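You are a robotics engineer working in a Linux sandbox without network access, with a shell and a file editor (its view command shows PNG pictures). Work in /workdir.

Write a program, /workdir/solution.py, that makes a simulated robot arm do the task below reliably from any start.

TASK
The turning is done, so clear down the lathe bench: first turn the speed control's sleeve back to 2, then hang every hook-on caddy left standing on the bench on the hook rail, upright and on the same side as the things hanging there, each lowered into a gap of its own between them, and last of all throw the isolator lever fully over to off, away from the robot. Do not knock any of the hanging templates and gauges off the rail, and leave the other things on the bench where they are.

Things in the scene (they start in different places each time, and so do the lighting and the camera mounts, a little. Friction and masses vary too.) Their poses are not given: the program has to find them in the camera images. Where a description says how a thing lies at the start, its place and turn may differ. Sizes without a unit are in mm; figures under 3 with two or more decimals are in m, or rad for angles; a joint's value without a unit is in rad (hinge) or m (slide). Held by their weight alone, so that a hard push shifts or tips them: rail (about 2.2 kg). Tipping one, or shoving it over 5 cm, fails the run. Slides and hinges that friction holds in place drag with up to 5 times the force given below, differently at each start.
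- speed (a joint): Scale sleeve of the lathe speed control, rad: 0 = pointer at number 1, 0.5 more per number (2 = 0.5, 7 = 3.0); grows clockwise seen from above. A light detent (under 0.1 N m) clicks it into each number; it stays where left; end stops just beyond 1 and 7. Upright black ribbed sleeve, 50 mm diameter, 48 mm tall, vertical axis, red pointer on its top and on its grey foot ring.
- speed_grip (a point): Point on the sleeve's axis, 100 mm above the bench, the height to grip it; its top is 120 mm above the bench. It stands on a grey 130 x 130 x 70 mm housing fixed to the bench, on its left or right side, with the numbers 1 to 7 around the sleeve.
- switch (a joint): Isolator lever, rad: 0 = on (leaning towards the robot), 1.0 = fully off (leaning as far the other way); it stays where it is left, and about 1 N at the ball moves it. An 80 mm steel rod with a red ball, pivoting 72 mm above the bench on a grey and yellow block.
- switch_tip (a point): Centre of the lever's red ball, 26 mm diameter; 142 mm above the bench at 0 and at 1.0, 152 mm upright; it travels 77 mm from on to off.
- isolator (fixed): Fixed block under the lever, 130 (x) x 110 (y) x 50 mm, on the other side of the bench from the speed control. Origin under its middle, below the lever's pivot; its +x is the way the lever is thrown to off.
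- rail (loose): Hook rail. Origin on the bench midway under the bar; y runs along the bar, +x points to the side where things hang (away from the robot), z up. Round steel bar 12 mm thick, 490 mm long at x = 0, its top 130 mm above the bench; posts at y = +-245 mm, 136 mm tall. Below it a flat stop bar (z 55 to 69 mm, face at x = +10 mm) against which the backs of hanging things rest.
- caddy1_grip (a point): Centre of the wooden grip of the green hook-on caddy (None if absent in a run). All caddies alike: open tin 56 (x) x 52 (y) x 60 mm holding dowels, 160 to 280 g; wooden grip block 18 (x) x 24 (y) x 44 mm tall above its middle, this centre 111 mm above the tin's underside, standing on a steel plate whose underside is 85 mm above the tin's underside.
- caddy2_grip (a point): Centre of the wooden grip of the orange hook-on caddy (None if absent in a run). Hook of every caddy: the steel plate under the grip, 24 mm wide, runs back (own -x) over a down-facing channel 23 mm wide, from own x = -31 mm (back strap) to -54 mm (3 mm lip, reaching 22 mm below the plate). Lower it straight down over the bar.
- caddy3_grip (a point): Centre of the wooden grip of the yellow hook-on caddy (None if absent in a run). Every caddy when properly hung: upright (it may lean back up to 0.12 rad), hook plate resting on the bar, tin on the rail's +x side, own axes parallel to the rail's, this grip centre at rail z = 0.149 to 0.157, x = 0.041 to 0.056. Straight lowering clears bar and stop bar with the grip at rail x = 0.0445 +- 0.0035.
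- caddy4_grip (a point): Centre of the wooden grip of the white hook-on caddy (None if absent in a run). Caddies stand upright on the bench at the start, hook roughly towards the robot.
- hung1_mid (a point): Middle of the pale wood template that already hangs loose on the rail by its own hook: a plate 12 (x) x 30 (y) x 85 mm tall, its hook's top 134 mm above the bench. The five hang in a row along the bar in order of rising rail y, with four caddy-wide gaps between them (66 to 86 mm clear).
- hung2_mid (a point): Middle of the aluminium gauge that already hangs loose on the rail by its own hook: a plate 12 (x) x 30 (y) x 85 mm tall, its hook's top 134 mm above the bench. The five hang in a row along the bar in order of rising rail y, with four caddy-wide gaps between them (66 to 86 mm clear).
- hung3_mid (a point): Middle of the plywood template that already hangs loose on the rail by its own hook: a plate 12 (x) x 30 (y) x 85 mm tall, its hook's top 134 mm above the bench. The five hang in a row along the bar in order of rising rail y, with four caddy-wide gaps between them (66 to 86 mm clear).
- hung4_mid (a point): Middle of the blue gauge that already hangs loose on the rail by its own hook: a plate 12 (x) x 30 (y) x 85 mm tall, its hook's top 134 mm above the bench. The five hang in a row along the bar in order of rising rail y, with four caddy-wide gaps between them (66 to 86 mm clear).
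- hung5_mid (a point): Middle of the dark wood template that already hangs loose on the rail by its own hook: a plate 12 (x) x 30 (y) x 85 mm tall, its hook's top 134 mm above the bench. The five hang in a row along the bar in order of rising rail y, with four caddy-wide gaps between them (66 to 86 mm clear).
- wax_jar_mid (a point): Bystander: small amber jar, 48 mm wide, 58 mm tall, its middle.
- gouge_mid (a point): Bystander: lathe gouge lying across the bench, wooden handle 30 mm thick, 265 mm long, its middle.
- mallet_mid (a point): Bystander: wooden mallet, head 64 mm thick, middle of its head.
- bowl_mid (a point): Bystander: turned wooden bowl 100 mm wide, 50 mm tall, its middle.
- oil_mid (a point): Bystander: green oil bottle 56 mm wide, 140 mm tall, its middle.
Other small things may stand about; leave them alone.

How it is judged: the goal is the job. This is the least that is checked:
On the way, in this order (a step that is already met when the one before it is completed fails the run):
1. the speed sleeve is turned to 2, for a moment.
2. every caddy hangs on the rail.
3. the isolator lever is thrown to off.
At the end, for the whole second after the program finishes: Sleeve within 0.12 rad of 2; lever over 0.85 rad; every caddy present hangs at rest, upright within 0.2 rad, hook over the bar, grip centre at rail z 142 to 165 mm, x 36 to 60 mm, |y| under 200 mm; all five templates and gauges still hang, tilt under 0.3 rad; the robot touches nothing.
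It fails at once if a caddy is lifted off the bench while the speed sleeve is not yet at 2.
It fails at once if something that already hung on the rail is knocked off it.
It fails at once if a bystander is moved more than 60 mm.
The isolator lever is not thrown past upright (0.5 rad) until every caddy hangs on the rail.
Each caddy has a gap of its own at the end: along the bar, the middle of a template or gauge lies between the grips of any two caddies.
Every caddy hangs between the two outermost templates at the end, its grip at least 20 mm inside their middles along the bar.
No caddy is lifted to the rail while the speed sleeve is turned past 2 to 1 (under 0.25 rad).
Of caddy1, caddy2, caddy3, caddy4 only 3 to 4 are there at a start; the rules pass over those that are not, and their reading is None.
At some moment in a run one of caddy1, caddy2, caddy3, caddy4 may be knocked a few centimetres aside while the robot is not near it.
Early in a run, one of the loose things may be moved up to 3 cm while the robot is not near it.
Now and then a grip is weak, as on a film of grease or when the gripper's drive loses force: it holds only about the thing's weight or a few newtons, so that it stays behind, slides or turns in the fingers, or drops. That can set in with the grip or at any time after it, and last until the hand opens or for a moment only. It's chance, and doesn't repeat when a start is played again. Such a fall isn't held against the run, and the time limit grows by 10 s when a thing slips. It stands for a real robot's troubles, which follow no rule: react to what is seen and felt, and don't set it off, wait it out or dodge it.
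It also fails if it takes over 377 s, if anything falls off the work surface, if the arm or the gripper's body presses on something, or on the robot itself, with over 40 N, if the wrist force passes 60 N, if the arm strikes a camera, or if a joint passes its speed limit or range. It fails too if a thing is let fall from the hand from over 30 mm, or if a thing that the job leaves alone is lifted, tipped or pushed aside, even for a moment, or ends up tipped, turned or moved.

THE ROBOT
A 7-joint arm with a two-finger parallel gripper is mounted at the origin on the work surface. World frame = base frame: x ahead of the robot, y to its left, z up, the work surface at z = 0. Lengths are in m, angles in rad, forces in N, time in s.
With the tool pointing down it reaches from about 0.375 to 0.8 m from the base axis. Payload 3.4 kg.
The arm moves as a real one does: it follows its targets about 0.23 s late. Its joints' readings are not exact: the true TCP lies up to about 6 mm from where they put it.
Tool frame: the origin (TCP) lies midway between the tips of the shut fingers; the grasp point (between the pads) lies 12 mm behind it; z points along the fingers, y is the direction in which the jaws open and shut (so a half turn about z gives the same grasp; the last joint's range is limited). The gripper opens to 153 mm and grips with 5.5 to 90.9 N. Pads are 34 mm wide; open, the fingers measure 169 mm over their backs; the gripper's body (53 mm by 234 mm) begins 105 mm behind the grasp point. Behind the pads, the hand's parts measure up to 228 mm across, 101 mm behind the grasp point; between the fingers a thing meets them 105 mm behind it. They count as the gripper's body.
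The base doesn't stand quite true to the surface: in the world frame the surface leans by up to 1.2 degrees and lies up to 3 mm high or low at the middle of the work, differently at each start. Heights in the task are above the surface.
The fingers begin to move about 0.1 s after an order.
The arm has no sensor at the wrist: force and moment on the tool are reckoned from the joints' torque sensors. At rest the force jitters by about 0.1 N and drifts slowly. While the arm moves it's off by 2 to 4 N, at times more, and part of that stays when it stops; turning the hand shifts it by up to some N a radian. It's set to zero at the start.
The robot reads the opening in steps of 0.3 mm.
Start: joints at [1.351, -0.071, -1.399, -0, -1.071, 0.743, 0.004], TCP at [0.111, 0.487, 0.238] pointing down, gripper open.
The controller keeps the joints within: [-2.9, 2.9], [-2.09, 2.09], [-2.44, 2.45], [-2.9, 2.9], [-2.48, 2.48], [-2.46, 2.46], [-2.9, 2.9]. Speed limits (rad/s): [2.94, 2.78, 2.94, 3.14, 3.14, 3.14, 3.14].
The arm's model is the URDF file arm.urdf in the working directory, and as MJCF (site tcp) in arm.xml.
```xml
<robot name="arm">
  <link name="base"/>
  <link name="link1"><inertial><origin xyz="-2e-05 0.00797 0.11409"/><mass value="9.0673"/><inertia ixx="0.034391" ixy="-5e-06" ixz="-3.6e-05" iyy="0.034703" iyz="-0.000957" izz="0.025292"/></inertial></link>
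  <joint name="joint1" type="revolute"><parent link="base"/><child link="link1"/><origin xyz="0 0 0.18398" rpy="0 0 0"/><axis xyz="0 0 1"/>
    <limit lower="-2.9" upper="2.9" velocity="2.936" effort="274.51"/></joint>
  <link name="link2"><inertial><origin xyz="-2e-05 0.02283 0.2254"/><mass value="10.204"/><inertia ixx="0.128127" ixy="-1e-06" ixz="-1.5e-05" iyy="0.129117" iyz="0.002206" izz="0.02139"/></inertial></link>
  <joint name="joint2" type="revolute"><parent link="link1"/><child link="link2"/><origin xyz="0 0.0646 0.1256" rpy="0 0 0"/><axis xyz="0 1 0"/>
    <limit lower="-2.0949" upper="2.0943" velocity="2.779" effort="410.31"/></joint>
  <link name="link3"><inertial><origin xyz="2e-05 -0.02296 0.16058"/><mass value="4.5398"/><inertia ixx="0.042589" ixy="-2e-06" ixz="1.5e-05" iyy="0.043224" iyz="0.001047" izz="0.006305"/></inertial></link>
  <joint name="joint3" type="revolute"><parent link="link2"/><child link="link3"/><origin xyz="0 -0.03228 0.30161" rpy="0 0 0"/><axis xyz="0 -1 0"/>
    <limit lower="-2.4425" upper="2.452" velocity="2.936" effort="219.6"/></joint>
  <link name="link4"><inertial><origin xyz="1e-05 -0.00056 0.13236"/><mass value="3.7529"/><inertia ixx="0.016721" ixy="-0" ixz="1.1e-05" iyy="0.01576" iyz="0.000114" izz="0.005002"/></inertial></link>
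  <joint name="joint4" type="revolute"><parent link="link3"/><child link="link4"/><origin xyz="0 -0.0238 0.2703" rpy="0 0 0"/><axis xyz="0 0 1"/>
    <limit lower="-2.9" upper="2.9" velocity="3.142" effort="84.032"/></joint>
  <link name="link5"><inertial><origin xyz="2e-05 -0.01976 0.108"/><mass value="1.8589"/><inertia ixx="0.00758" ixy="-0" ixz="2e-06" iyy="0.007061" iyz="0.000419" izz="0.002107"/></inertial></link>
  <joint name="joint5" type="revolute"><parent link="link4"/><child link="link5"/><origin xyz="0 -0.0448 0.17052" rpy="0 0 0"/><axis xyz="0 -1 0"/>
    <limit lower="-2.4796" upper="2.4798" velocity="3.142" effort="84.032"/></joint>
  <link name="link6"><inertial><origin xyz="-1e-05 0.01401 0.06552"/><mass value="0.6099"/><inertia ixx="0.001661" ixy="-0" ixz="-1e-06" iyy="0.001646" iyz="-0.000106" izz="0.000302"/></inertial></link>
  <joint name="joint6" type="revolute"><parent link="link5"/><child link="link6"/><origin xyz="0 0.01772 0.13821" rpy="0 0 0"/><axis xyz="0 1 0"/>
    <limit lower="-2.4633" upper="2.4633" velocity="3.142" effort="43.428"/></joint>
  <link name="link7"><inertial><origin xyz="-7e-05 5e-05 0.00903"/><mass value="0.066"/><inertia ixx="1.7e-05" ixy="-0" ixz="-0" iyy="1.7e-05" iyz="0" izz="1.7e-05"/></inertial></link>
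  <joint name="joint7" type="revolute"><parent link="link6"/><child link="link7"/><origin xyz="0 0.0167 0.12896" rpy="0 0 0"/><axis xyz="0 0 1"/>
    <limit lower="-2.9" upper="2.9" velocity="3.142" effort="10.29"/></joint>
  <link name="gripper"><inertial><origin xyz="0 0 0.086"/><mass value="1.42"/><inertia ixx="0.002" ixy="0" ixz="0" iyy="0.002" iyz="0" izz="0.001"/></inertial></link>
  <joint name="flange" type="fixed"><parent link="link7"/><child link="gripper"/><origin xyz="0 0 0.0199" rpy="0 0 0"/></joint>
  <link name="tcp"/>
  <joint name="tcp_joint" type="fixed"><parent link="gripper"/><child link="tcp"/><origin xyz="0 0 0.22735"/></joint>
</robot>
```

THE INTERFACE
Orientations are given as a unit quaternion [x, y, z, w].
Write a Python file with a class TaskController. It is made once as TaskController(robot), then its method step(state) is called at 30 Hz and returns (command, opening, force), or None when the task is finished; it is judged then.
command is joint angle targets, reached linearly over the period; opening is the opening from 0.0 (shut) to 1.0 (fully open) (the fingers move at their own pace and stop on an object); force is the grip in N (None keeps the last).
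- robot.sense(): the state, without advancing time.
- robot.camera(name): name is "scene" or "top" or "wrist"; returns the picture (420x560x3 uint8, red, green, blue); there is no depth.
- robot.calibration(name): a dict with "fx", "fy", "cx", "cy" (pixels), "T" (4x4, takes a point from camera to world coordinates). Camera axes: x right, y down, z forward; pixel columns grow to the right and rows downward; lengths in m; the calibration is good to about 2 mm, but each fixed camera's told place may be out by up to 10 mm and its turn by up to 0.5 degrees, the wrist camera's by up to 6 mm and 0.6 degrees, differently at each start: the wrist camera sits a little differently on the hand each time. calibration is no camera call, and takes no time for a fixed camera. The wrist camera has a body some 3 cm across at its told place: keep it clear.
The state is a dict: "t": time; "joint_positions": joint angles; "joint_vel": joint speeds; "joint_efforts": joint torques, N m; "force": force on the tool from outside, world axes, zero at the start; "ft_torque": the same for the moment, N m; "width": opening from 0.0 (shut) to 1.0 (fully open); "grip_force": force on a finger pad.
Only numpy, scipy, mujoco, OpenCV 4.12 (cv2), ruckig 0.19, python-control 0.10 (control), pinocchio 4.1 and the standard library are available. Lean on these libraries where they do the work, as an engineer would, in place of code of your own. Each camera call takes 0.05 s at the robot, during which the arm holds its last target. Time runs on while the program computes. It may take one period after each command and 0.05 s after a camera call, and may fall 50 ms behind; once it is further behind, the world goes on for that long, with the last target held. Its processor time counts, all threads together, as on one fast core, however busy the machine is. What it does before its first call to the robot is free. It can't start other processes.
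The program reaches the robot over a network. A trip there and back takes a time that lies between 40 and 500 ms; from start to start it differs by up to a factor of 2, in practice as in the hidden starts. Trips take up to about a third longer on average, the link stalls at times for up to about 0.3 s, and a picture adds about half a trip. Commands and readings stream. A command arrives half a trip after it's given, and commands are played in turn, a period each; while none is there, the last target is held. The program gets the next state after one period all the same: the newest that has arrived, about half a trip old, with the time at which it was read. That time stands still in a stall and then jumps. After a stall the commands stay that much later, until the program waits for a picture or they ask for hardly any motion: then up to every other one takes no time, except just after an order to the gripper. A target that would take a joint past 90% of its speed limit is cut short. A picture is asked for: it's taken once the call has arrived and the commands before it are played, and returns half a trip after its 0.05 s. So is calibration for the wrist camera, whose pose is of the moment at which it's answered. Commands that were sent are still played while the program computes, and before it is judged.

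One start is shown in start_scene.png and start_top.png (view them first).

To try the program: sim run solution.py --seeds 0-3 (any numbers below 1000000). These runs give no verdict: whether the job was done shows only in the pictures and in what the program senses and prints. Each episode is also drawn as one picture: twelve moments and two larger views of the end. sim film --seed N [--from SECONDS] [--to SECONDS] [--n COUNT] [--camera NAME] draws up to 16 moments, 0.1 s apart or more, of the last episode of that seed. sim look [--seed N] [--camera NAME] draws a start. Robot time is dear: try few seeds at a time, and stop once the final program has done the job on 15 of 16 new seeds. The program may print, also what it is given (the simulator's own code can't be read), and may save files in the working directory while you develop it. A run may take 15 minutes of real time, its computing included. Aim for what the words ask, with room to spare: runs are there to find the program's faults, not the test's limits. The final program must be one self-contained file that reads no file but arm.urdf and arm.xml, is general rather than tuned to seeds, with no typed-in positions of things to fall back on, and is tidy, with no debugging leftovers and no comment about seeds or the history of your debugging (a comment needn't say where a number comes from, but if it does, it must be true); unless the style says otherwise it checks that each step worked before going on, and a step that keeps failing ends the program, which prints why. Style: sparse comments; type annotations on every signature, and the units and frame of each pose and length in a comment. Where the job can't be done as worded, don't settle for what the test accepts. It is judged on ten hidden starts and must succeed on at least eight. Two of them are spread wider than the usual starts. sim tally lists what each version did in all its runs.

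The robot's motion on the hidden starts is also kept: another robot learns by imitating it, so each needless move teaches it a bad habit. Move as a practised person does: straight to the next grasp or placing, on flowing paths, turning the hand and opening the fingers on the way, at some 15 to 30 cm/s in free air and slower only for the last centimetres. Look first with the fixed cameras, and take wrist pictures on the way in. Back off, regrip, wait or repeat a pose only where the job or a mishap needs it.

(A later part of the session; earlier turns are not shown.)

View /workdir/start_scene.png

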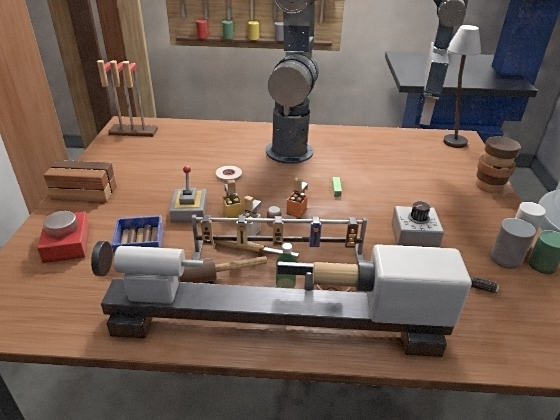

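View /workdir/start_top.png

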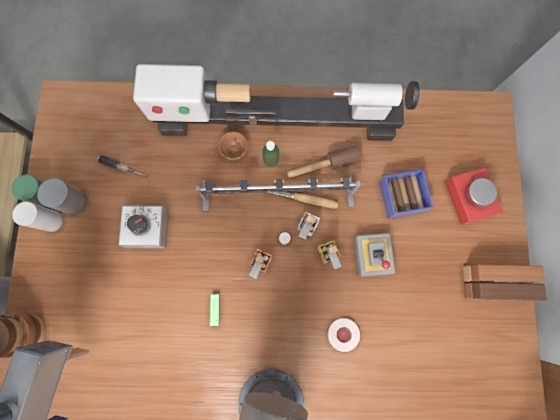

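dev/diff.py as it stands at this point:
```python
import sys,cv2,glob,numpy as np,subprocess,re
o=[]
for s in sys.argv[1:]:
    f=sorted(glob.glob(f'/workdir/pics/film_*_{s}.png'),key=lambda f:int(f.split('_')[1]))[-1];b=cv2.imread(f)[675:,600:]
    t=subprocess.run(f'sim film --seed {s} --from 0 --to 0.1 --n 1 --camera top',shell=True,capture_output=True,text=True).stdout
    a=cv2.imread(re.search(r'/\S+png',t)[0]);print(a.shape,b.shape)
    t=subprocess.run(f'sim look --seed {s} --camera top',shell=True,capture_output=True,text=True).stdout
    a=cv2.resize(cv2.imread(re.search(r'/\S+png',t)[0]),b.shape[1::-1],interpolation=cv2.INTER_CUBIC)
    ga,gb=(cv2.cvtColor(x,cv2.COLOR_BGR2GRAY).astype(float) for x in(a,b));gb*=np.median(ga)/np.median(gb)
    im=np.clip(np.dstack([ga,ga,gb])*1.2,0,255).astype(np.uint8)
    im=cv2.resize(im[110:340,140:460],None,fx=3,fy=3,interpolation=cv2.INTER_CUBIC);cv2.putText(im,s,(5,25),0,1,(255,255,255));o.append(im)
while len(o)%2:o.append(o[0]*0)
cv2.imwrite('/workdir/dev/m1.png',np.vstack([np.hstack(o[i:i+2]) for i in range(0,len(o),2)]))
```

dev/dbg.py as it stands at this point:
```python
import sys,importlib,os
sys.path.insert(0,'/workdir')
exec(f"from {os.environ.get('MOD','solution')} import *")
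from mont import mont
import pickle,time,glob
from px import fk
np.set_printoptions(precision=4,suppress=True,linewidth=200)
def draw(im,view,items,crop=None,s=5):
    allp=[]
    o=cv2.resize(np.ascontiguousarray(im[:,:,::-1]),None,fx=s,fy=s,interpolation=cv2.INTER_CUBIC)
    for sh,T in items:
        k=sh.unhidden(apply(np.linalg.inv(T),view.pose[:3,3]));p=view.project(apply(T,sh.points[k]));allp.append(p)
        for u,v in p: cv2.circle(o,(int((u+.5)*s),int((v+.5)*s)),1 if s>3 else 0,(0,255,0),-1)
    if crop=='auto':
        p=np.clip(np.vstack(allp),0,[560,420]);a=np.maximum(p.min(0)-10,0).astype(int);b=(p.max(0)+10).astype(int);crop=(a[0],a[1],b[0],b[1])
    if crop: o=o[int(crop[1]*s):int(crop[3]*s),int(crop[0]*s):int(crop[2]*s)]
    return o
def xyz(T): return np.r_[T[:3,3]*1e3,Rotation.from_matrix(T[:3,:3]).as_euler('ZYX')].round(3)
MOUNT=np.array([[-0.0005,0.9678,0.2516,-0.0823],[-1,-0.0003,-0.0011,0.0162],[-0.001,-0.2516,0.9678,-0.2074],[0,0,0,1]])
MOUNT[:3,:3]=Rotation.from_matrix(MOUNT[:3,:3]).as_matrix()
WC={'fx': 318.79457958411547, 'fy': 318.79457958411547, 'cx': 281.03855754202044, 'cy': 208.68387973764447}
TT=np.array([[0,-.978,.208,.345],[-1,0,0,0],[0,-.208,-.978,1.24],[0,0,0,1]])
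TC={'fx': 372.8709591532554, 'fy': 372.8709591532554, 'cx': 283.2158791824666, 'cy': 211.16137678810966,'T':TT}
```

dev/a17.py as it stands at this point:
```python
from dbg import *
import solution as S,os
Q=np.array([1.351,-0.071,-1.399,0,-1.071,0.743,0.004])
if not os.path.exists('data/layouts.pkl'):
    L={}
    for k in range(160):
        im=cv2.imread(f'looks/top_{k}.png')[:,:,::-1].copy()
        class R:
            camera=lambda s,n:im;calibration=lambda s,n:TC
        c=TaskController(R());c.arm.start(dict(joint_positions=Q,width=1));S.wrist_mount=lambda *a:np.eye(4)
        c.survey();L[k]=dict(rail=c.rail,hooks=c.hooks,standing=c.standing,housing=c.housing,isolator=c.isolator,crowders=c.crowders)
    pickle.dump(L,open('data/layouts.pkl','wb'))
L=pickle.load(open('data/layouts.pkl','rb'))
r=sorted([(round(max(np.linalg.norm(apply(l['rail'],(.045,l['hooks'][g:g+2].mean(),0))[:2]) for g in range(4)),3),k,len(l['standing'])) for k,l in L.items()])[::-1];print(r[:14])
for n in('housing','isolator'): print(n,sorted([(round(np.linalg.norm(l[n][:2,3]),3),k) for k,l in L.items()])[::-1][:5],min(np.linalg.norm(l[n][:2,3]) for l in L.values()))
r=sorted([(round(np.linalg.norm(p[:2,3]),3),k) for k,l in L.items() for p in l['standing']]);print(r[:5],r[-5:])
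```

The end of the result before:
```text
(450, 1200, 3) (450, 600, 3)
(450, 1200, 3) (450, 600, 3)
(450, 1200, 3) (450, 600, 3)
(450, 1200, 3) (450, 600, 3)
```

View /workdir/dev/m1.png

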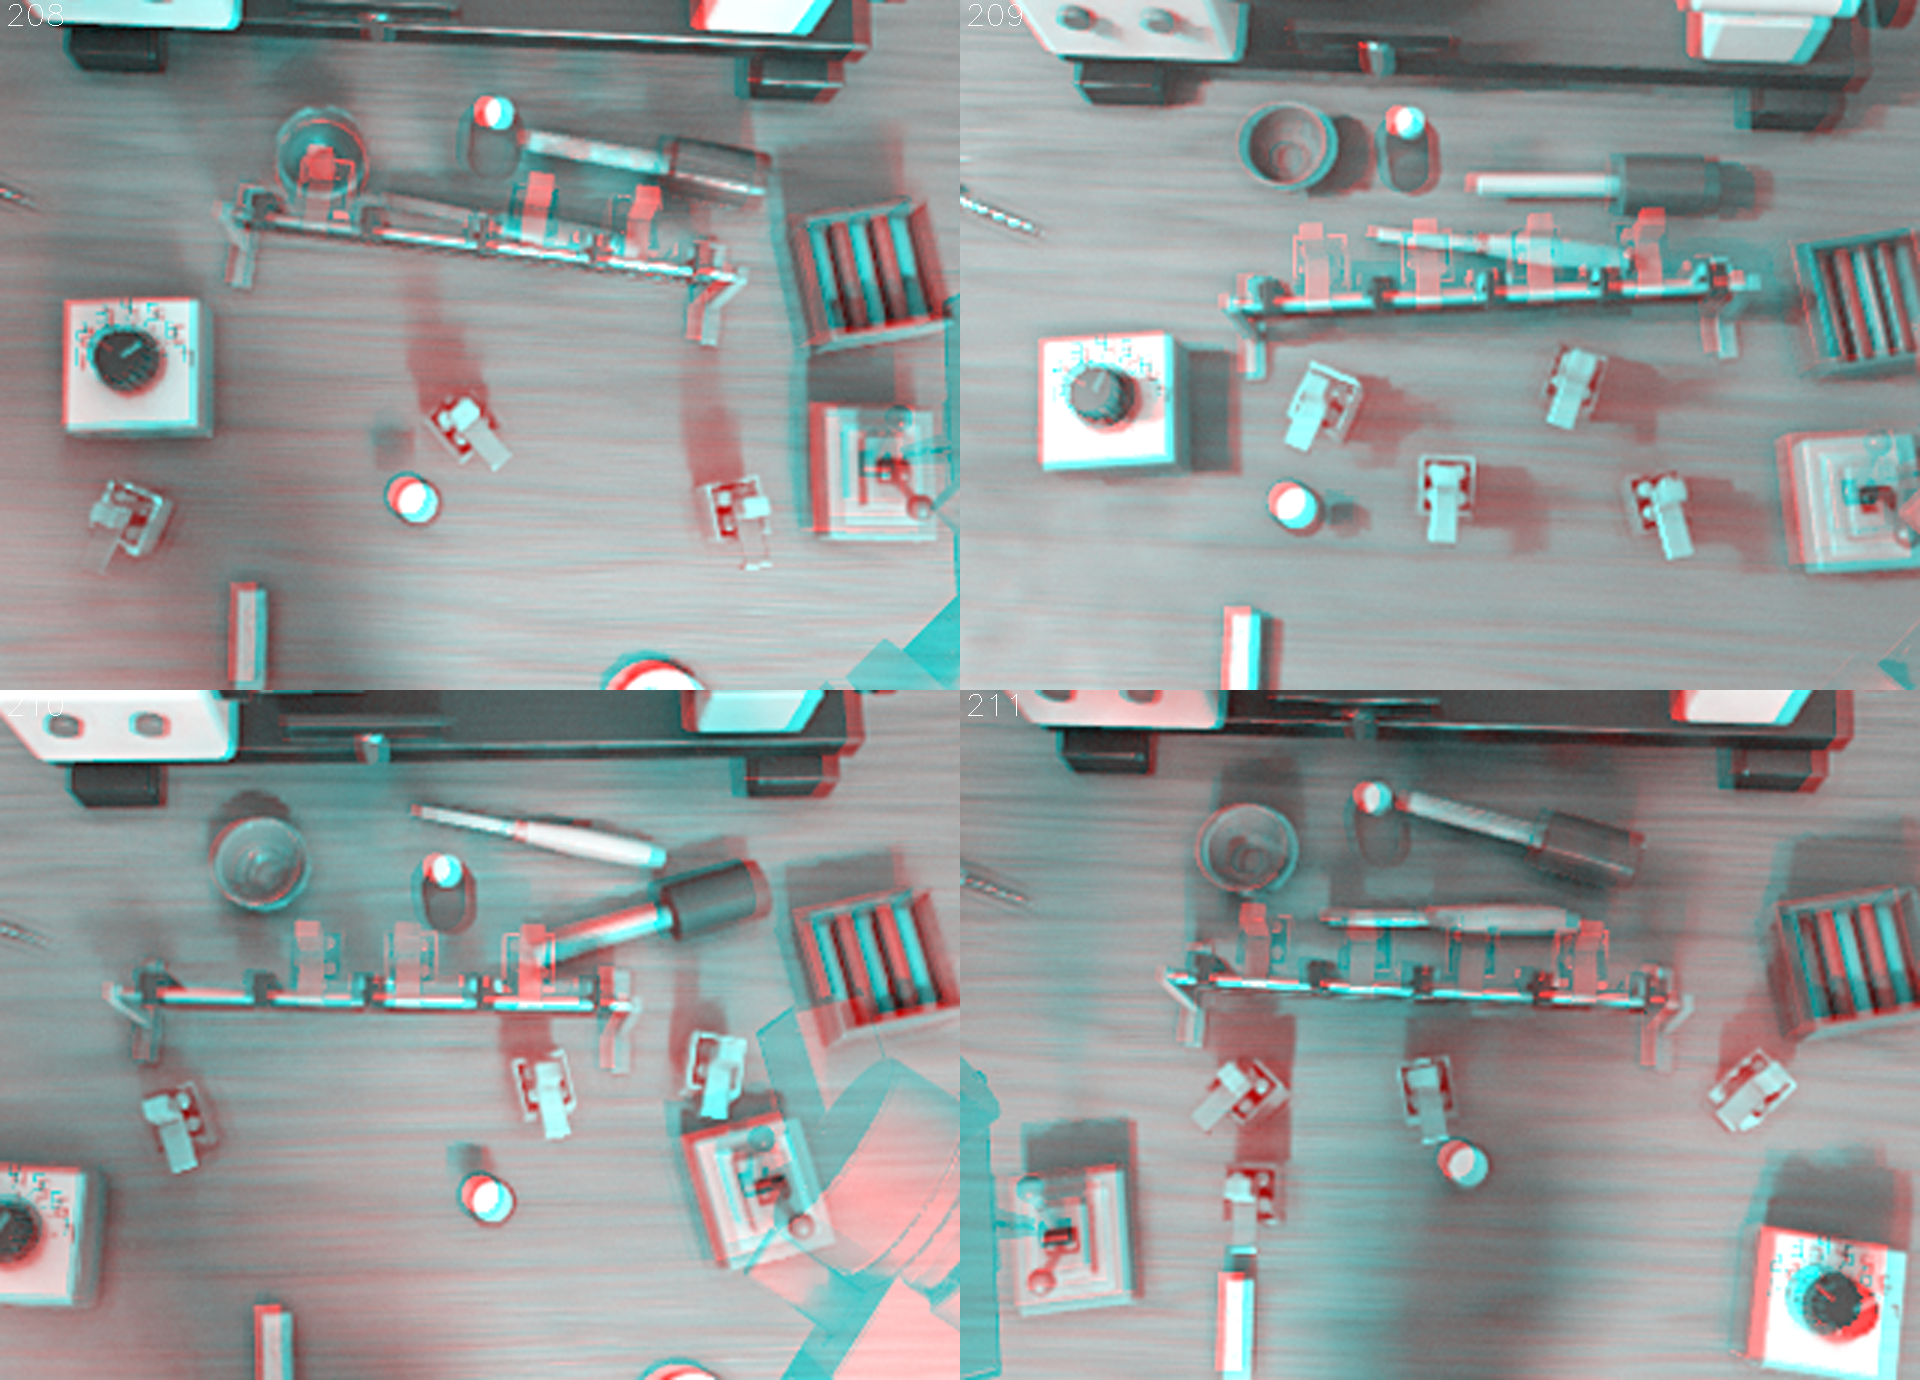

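```bash
cd /workdir && sim film --seed 208 --from 15 --to 24 --n 16 --camera wrist; sim film --seed 210 --from 34 --to 41.5 --n 16 --camera wrist
```

```bash
cd /workdir && python -c "
import cv2,glob,numpy as np,os
f=lambda s:sorted(glob.glob(f'pics/part_*_{s}.png'),key=os.path.getmtime)[-1]
cv2.imwrite('dev/m1.png',cv2.resize(np.vstack([cv2.imread(f(208)),cv2.imread(f(210))]),None,fx=1.1,fy=1.1))"
```

View /workdir/dev/m1.png

```text
picture: /workdir/pics/part_20_208.png
picture: /workdir/pics/part_21_210.png
```

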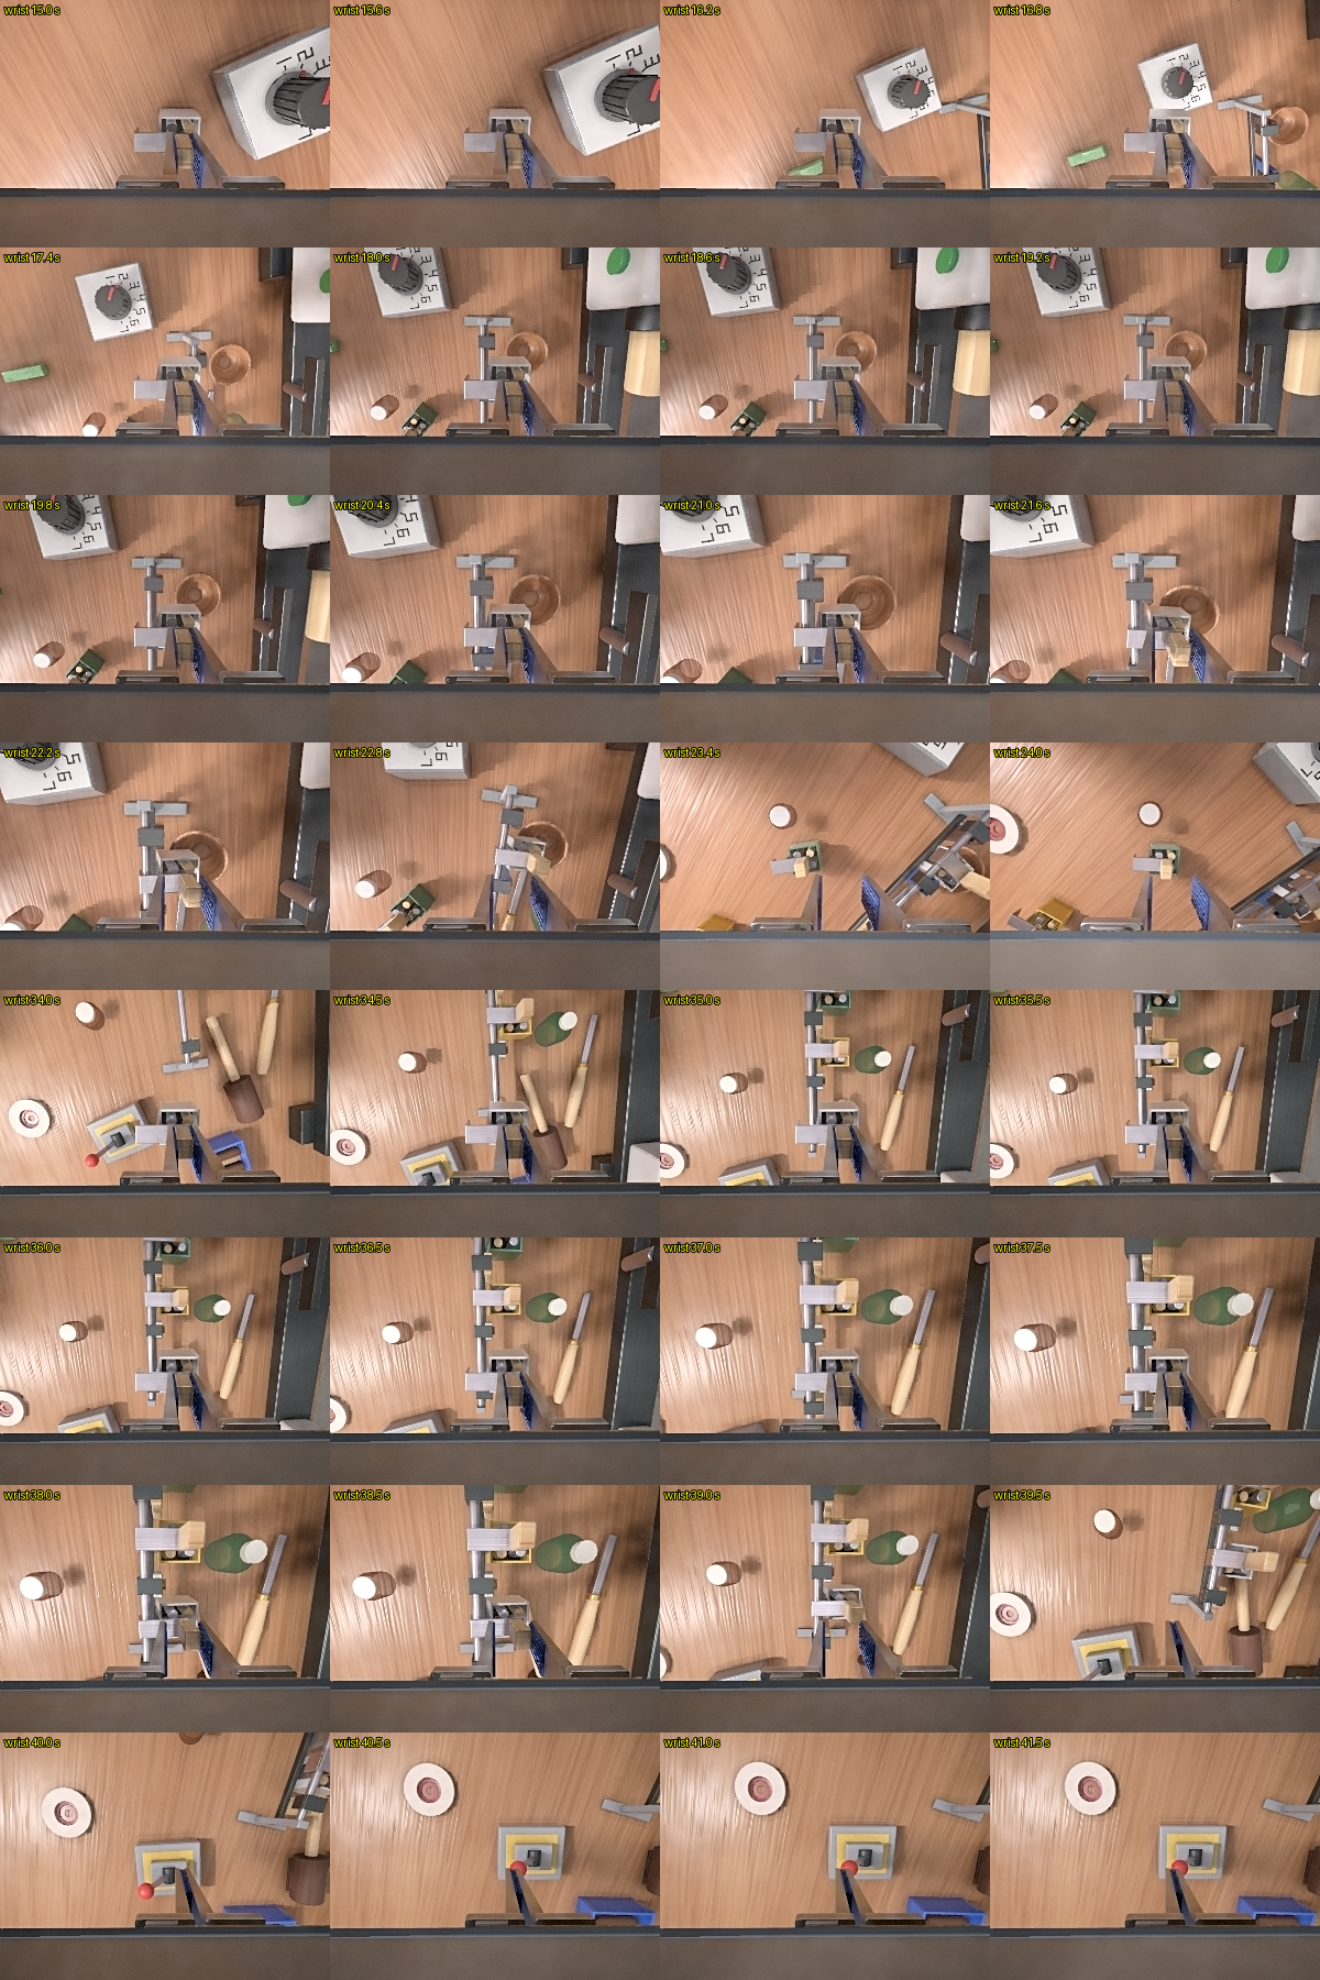

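```bash
cd /workdir && cat > dev/diff.py <<'E'
import sys,cv2,glob,numpy as np,subprocess,re
o=[]
for s in sys.argv[1:]:
    t=subprocess.run(f'sim film --seed {s} --from 0 --to 400 --n 2 --camera top',shell=True,capture_output=True,text=True).stdout
    x=cv2.imread(re.search(r'/\S+png',t)[0]);w=x.shape[1]//2;a,b=x[:,:w],x[:,w:]
    ga,gb=(cv2.cvtColor(x,cv2.COLOR_BGR2GRAY).astype(float) for x in(a,b))
    im=np.clip(np.dstack([ga,ga,gb])*1.2,0,255).astype(np.uint8)
    im=cv2.resize(im[110:340,140:460],None,fx=3,fy=3,interpolation=cv2.INTER_CUBIC);cv2.putText(im,s,(5,25),0,1,(255,255,255));o.append(im)
while len(o)%2:o.append(o[0]*0)
cv2.imwrite('/workdir/dev/m2.png',np.vstack([np.hstack(o[i:i+2]) for i in range(0,len(o),2)]))
E
python dev/diff.py 208 210 201 203; cd dev; cat > a22.py <<'E'
from dbg import *
L=pickle.load(open('data/layouts.pkl','rb'));out=[]
ks=sorted(L,key=lambda k:-L[k]['rail'][0,3])[:48]
for k in ks:
    l=L[k];im=cv2.imread(f'looks/top_{k}.png')[:,:,::-1].copy();v=View(im,TC,TT)
    xs=np.arange(190,-21,-1.25)*MM;ys=np.arange(250,-251,-1.25)*MM
    o=v.plan(np.ascontiguousarray(im[:,:,::-1]),l['rail'],xs,ys,.05)
    for g in range(4):
        y=l['hooks'][g:g+2].mean()*1e3;cv2.rectangle(o,(int((250-y-26)/1.25),int((190-72)/1.25)),(int((250-y+26)/1.25),int((190-13)/1.25)),(0,255,0),1)
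    cv2.putText(o,f"{k} n{len(l['standing'])} x{l['rail'][0,3]:.3f}",(3,14),0,.5,(255,255,255));out.append(o)
mont(out,5,'m1.png')
E
python a22.py
```

View /workdir/dev/m2.png

View /workdir/dev/m1.png

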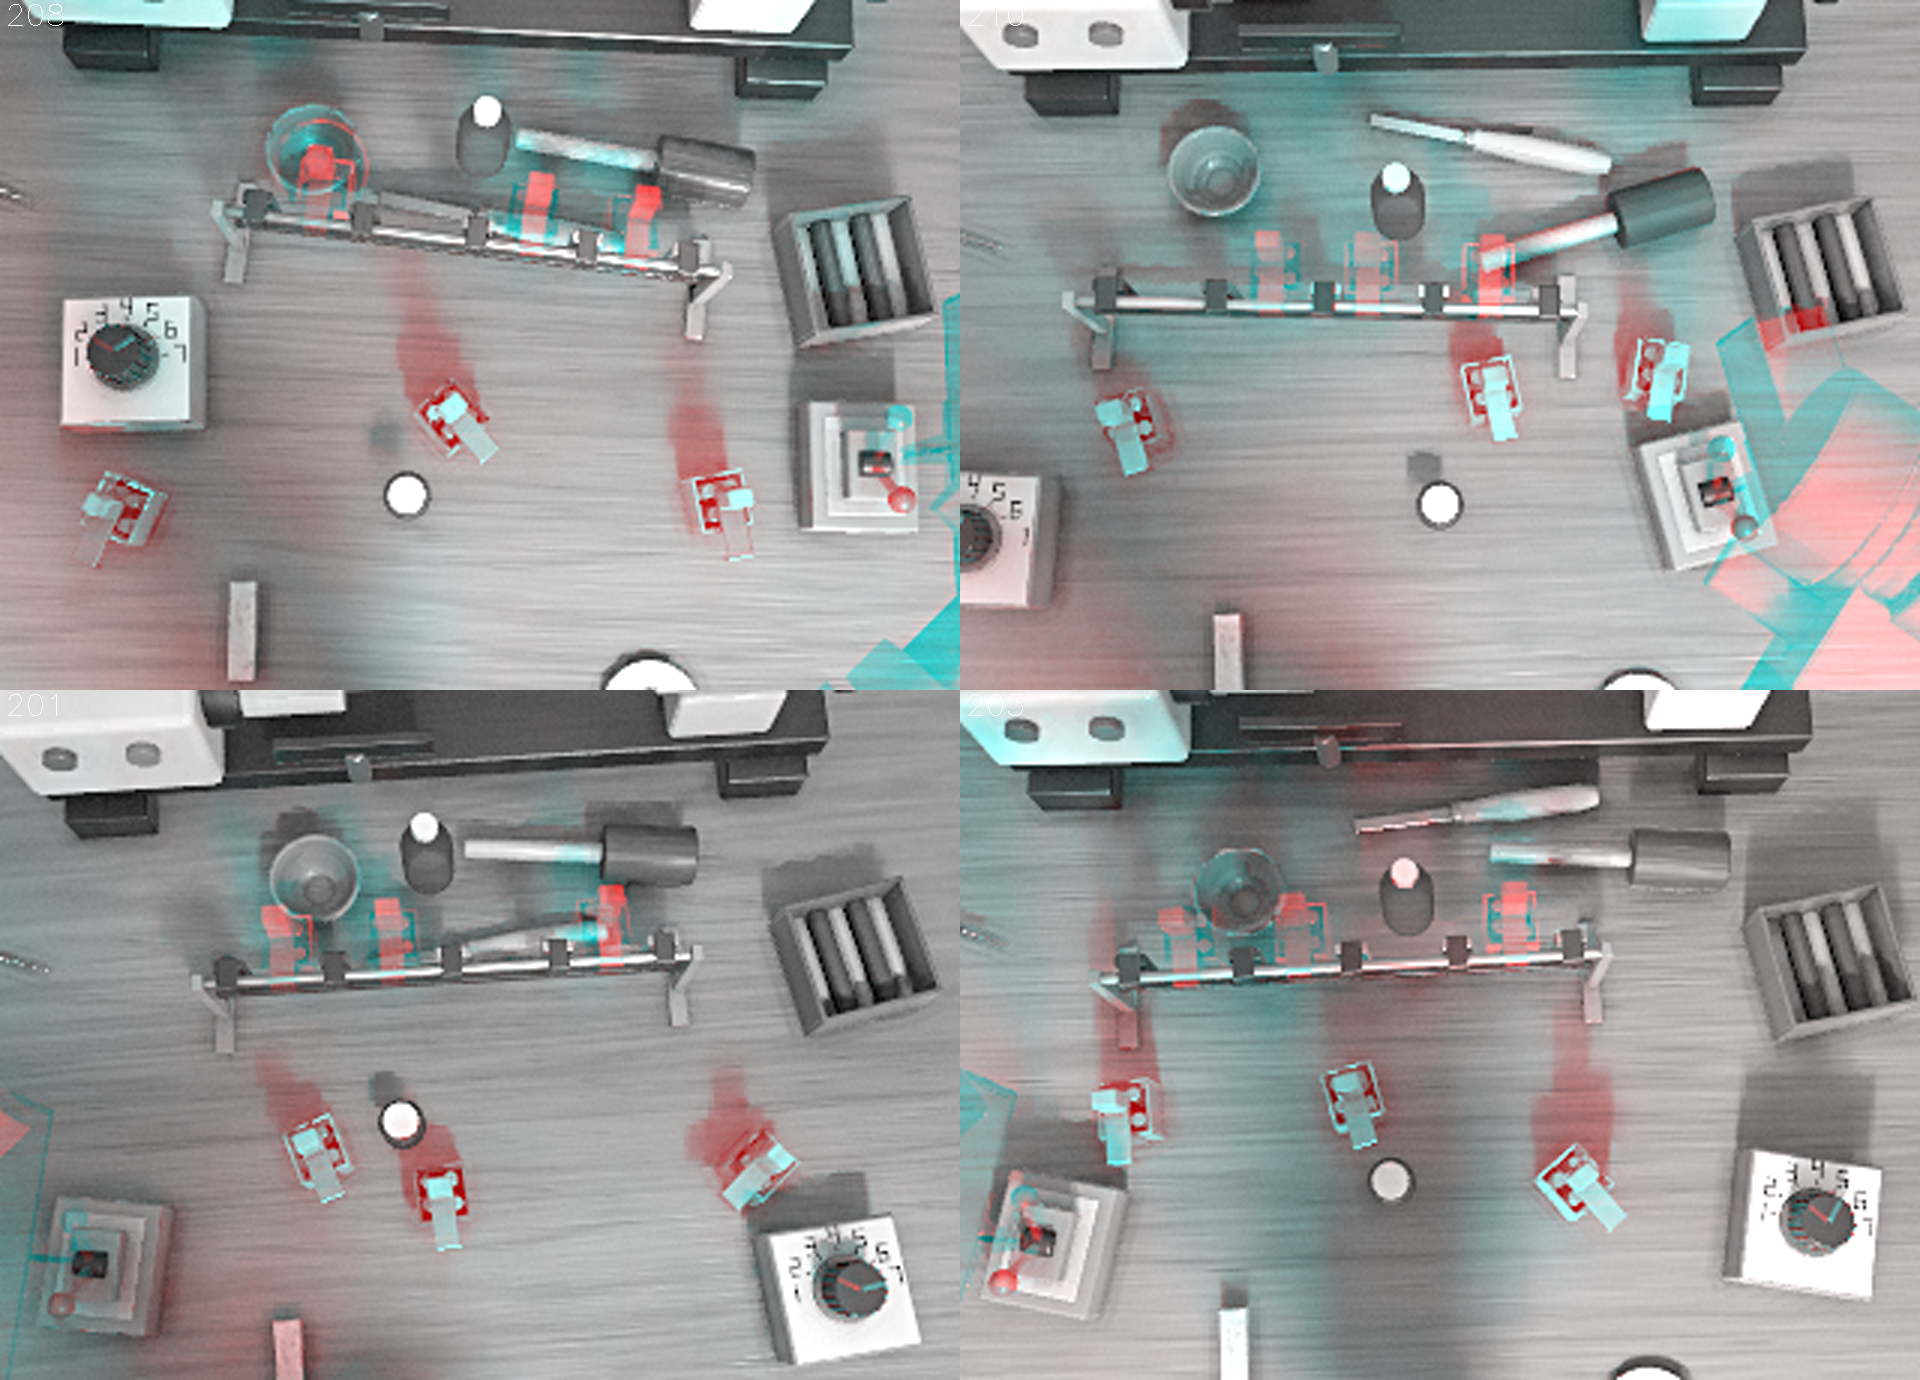

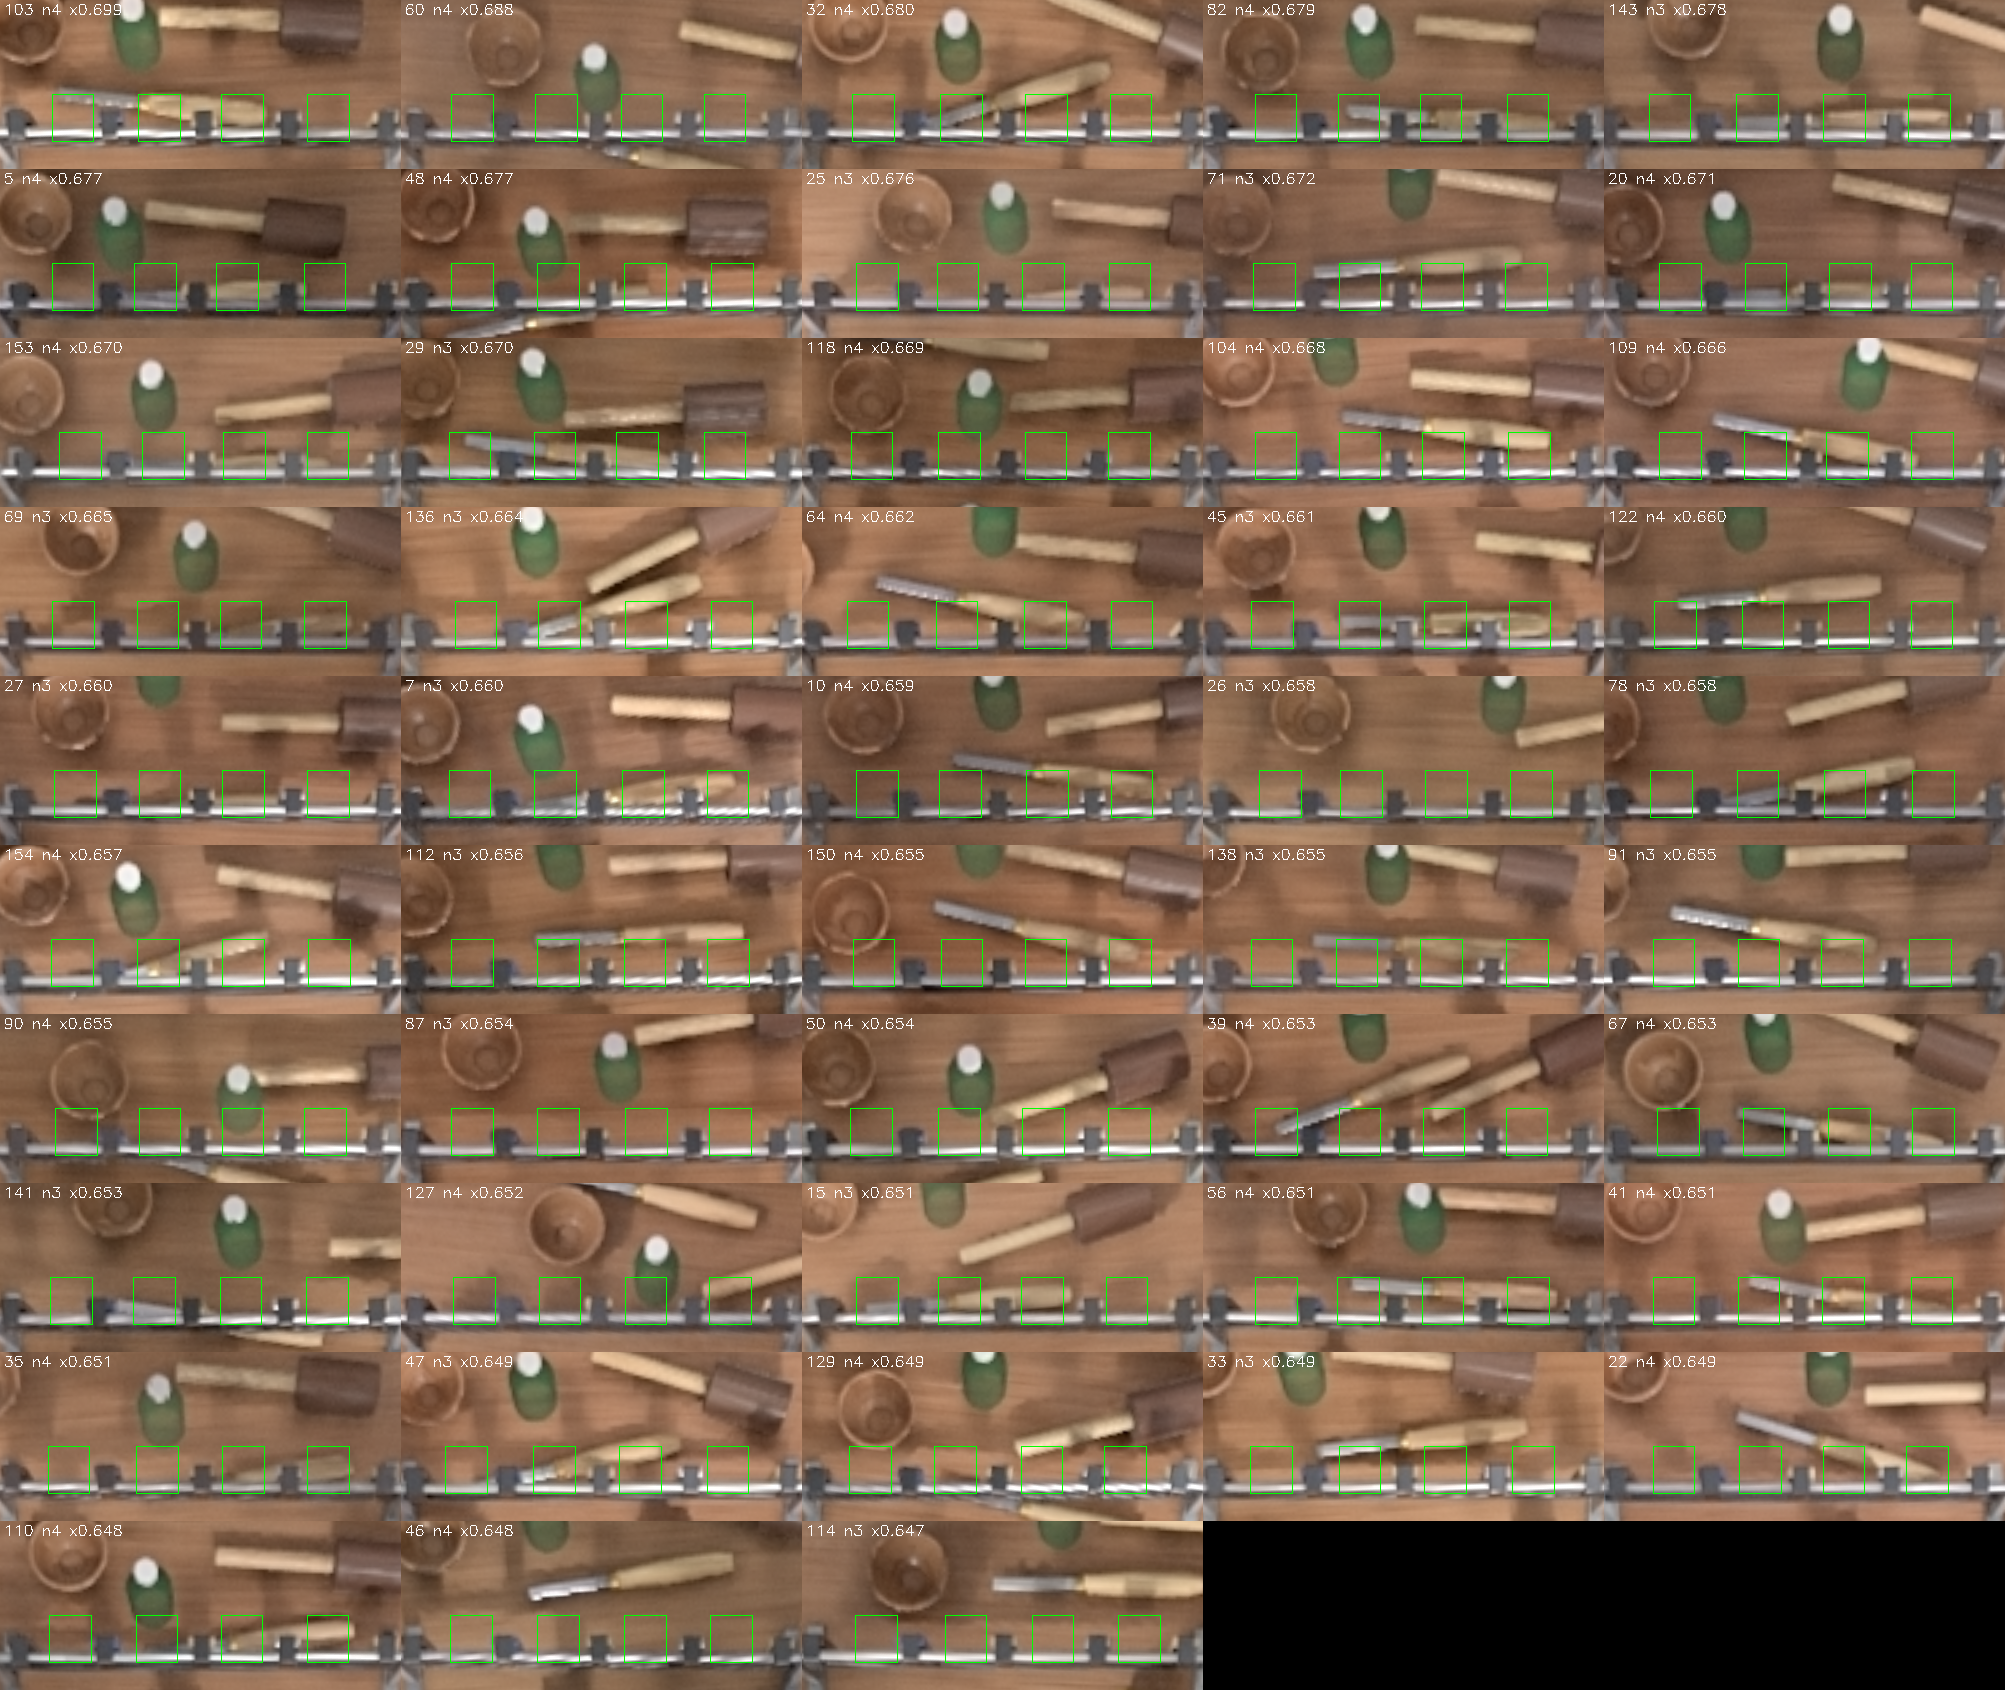

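```bash
cd /workdir && python dev/diff.py 90 203; python - <<'E'
import cv2
im=cv2.imread('/workdir/dev/m2.png');cv2.imwrite('/workdir/dev/m2.png',cv2.resize(cv2.hconcat([im[80:340,180:480],im[80:340,1100:1400]]),None,fx=2.5,fy=2.5,interpolation=cv2.INTER_CUBIC))
E
cd dev; for s in 201 203 208 210; do cp $(sim look --seed $s --camera top | grep -o '/\S*png') looks/top_$s.png; done; python -c "import cv2;print(cv2.imread('looks/top_208.png').shape)"
cat > a23.py <<'E'
from dbg import *
L=pickle.load(open('data/layouts.pkl','rb'));out=[]
for k in (103,60,71,118,90,150,26,48):
    l=L[k];im=cv2.imread(f'looks/top_{k}.png')[:,:,::-1].copy();v=View(im,TC,TT)
    xs=np.arange(220,20,-1.25)*MM;ys=np.arange(280,40,-1.25)*MM
    P=lambda a:v.plan(a,l['rail'],xs,ys,.05)
    out.append(P(np.ascontiguousarray(im[:,:,::-1])))
    for n in('busy','hued','wood'): out.append(np.dstack([P(v.layers[n])*255]*3).astype(np.uint8))
mont(out,8,'m1.png')
E
python a23.py
```

View /workdir/dev/m2.png

View /workdir/dev/m1.png

```text
(420, 560, 3)
```

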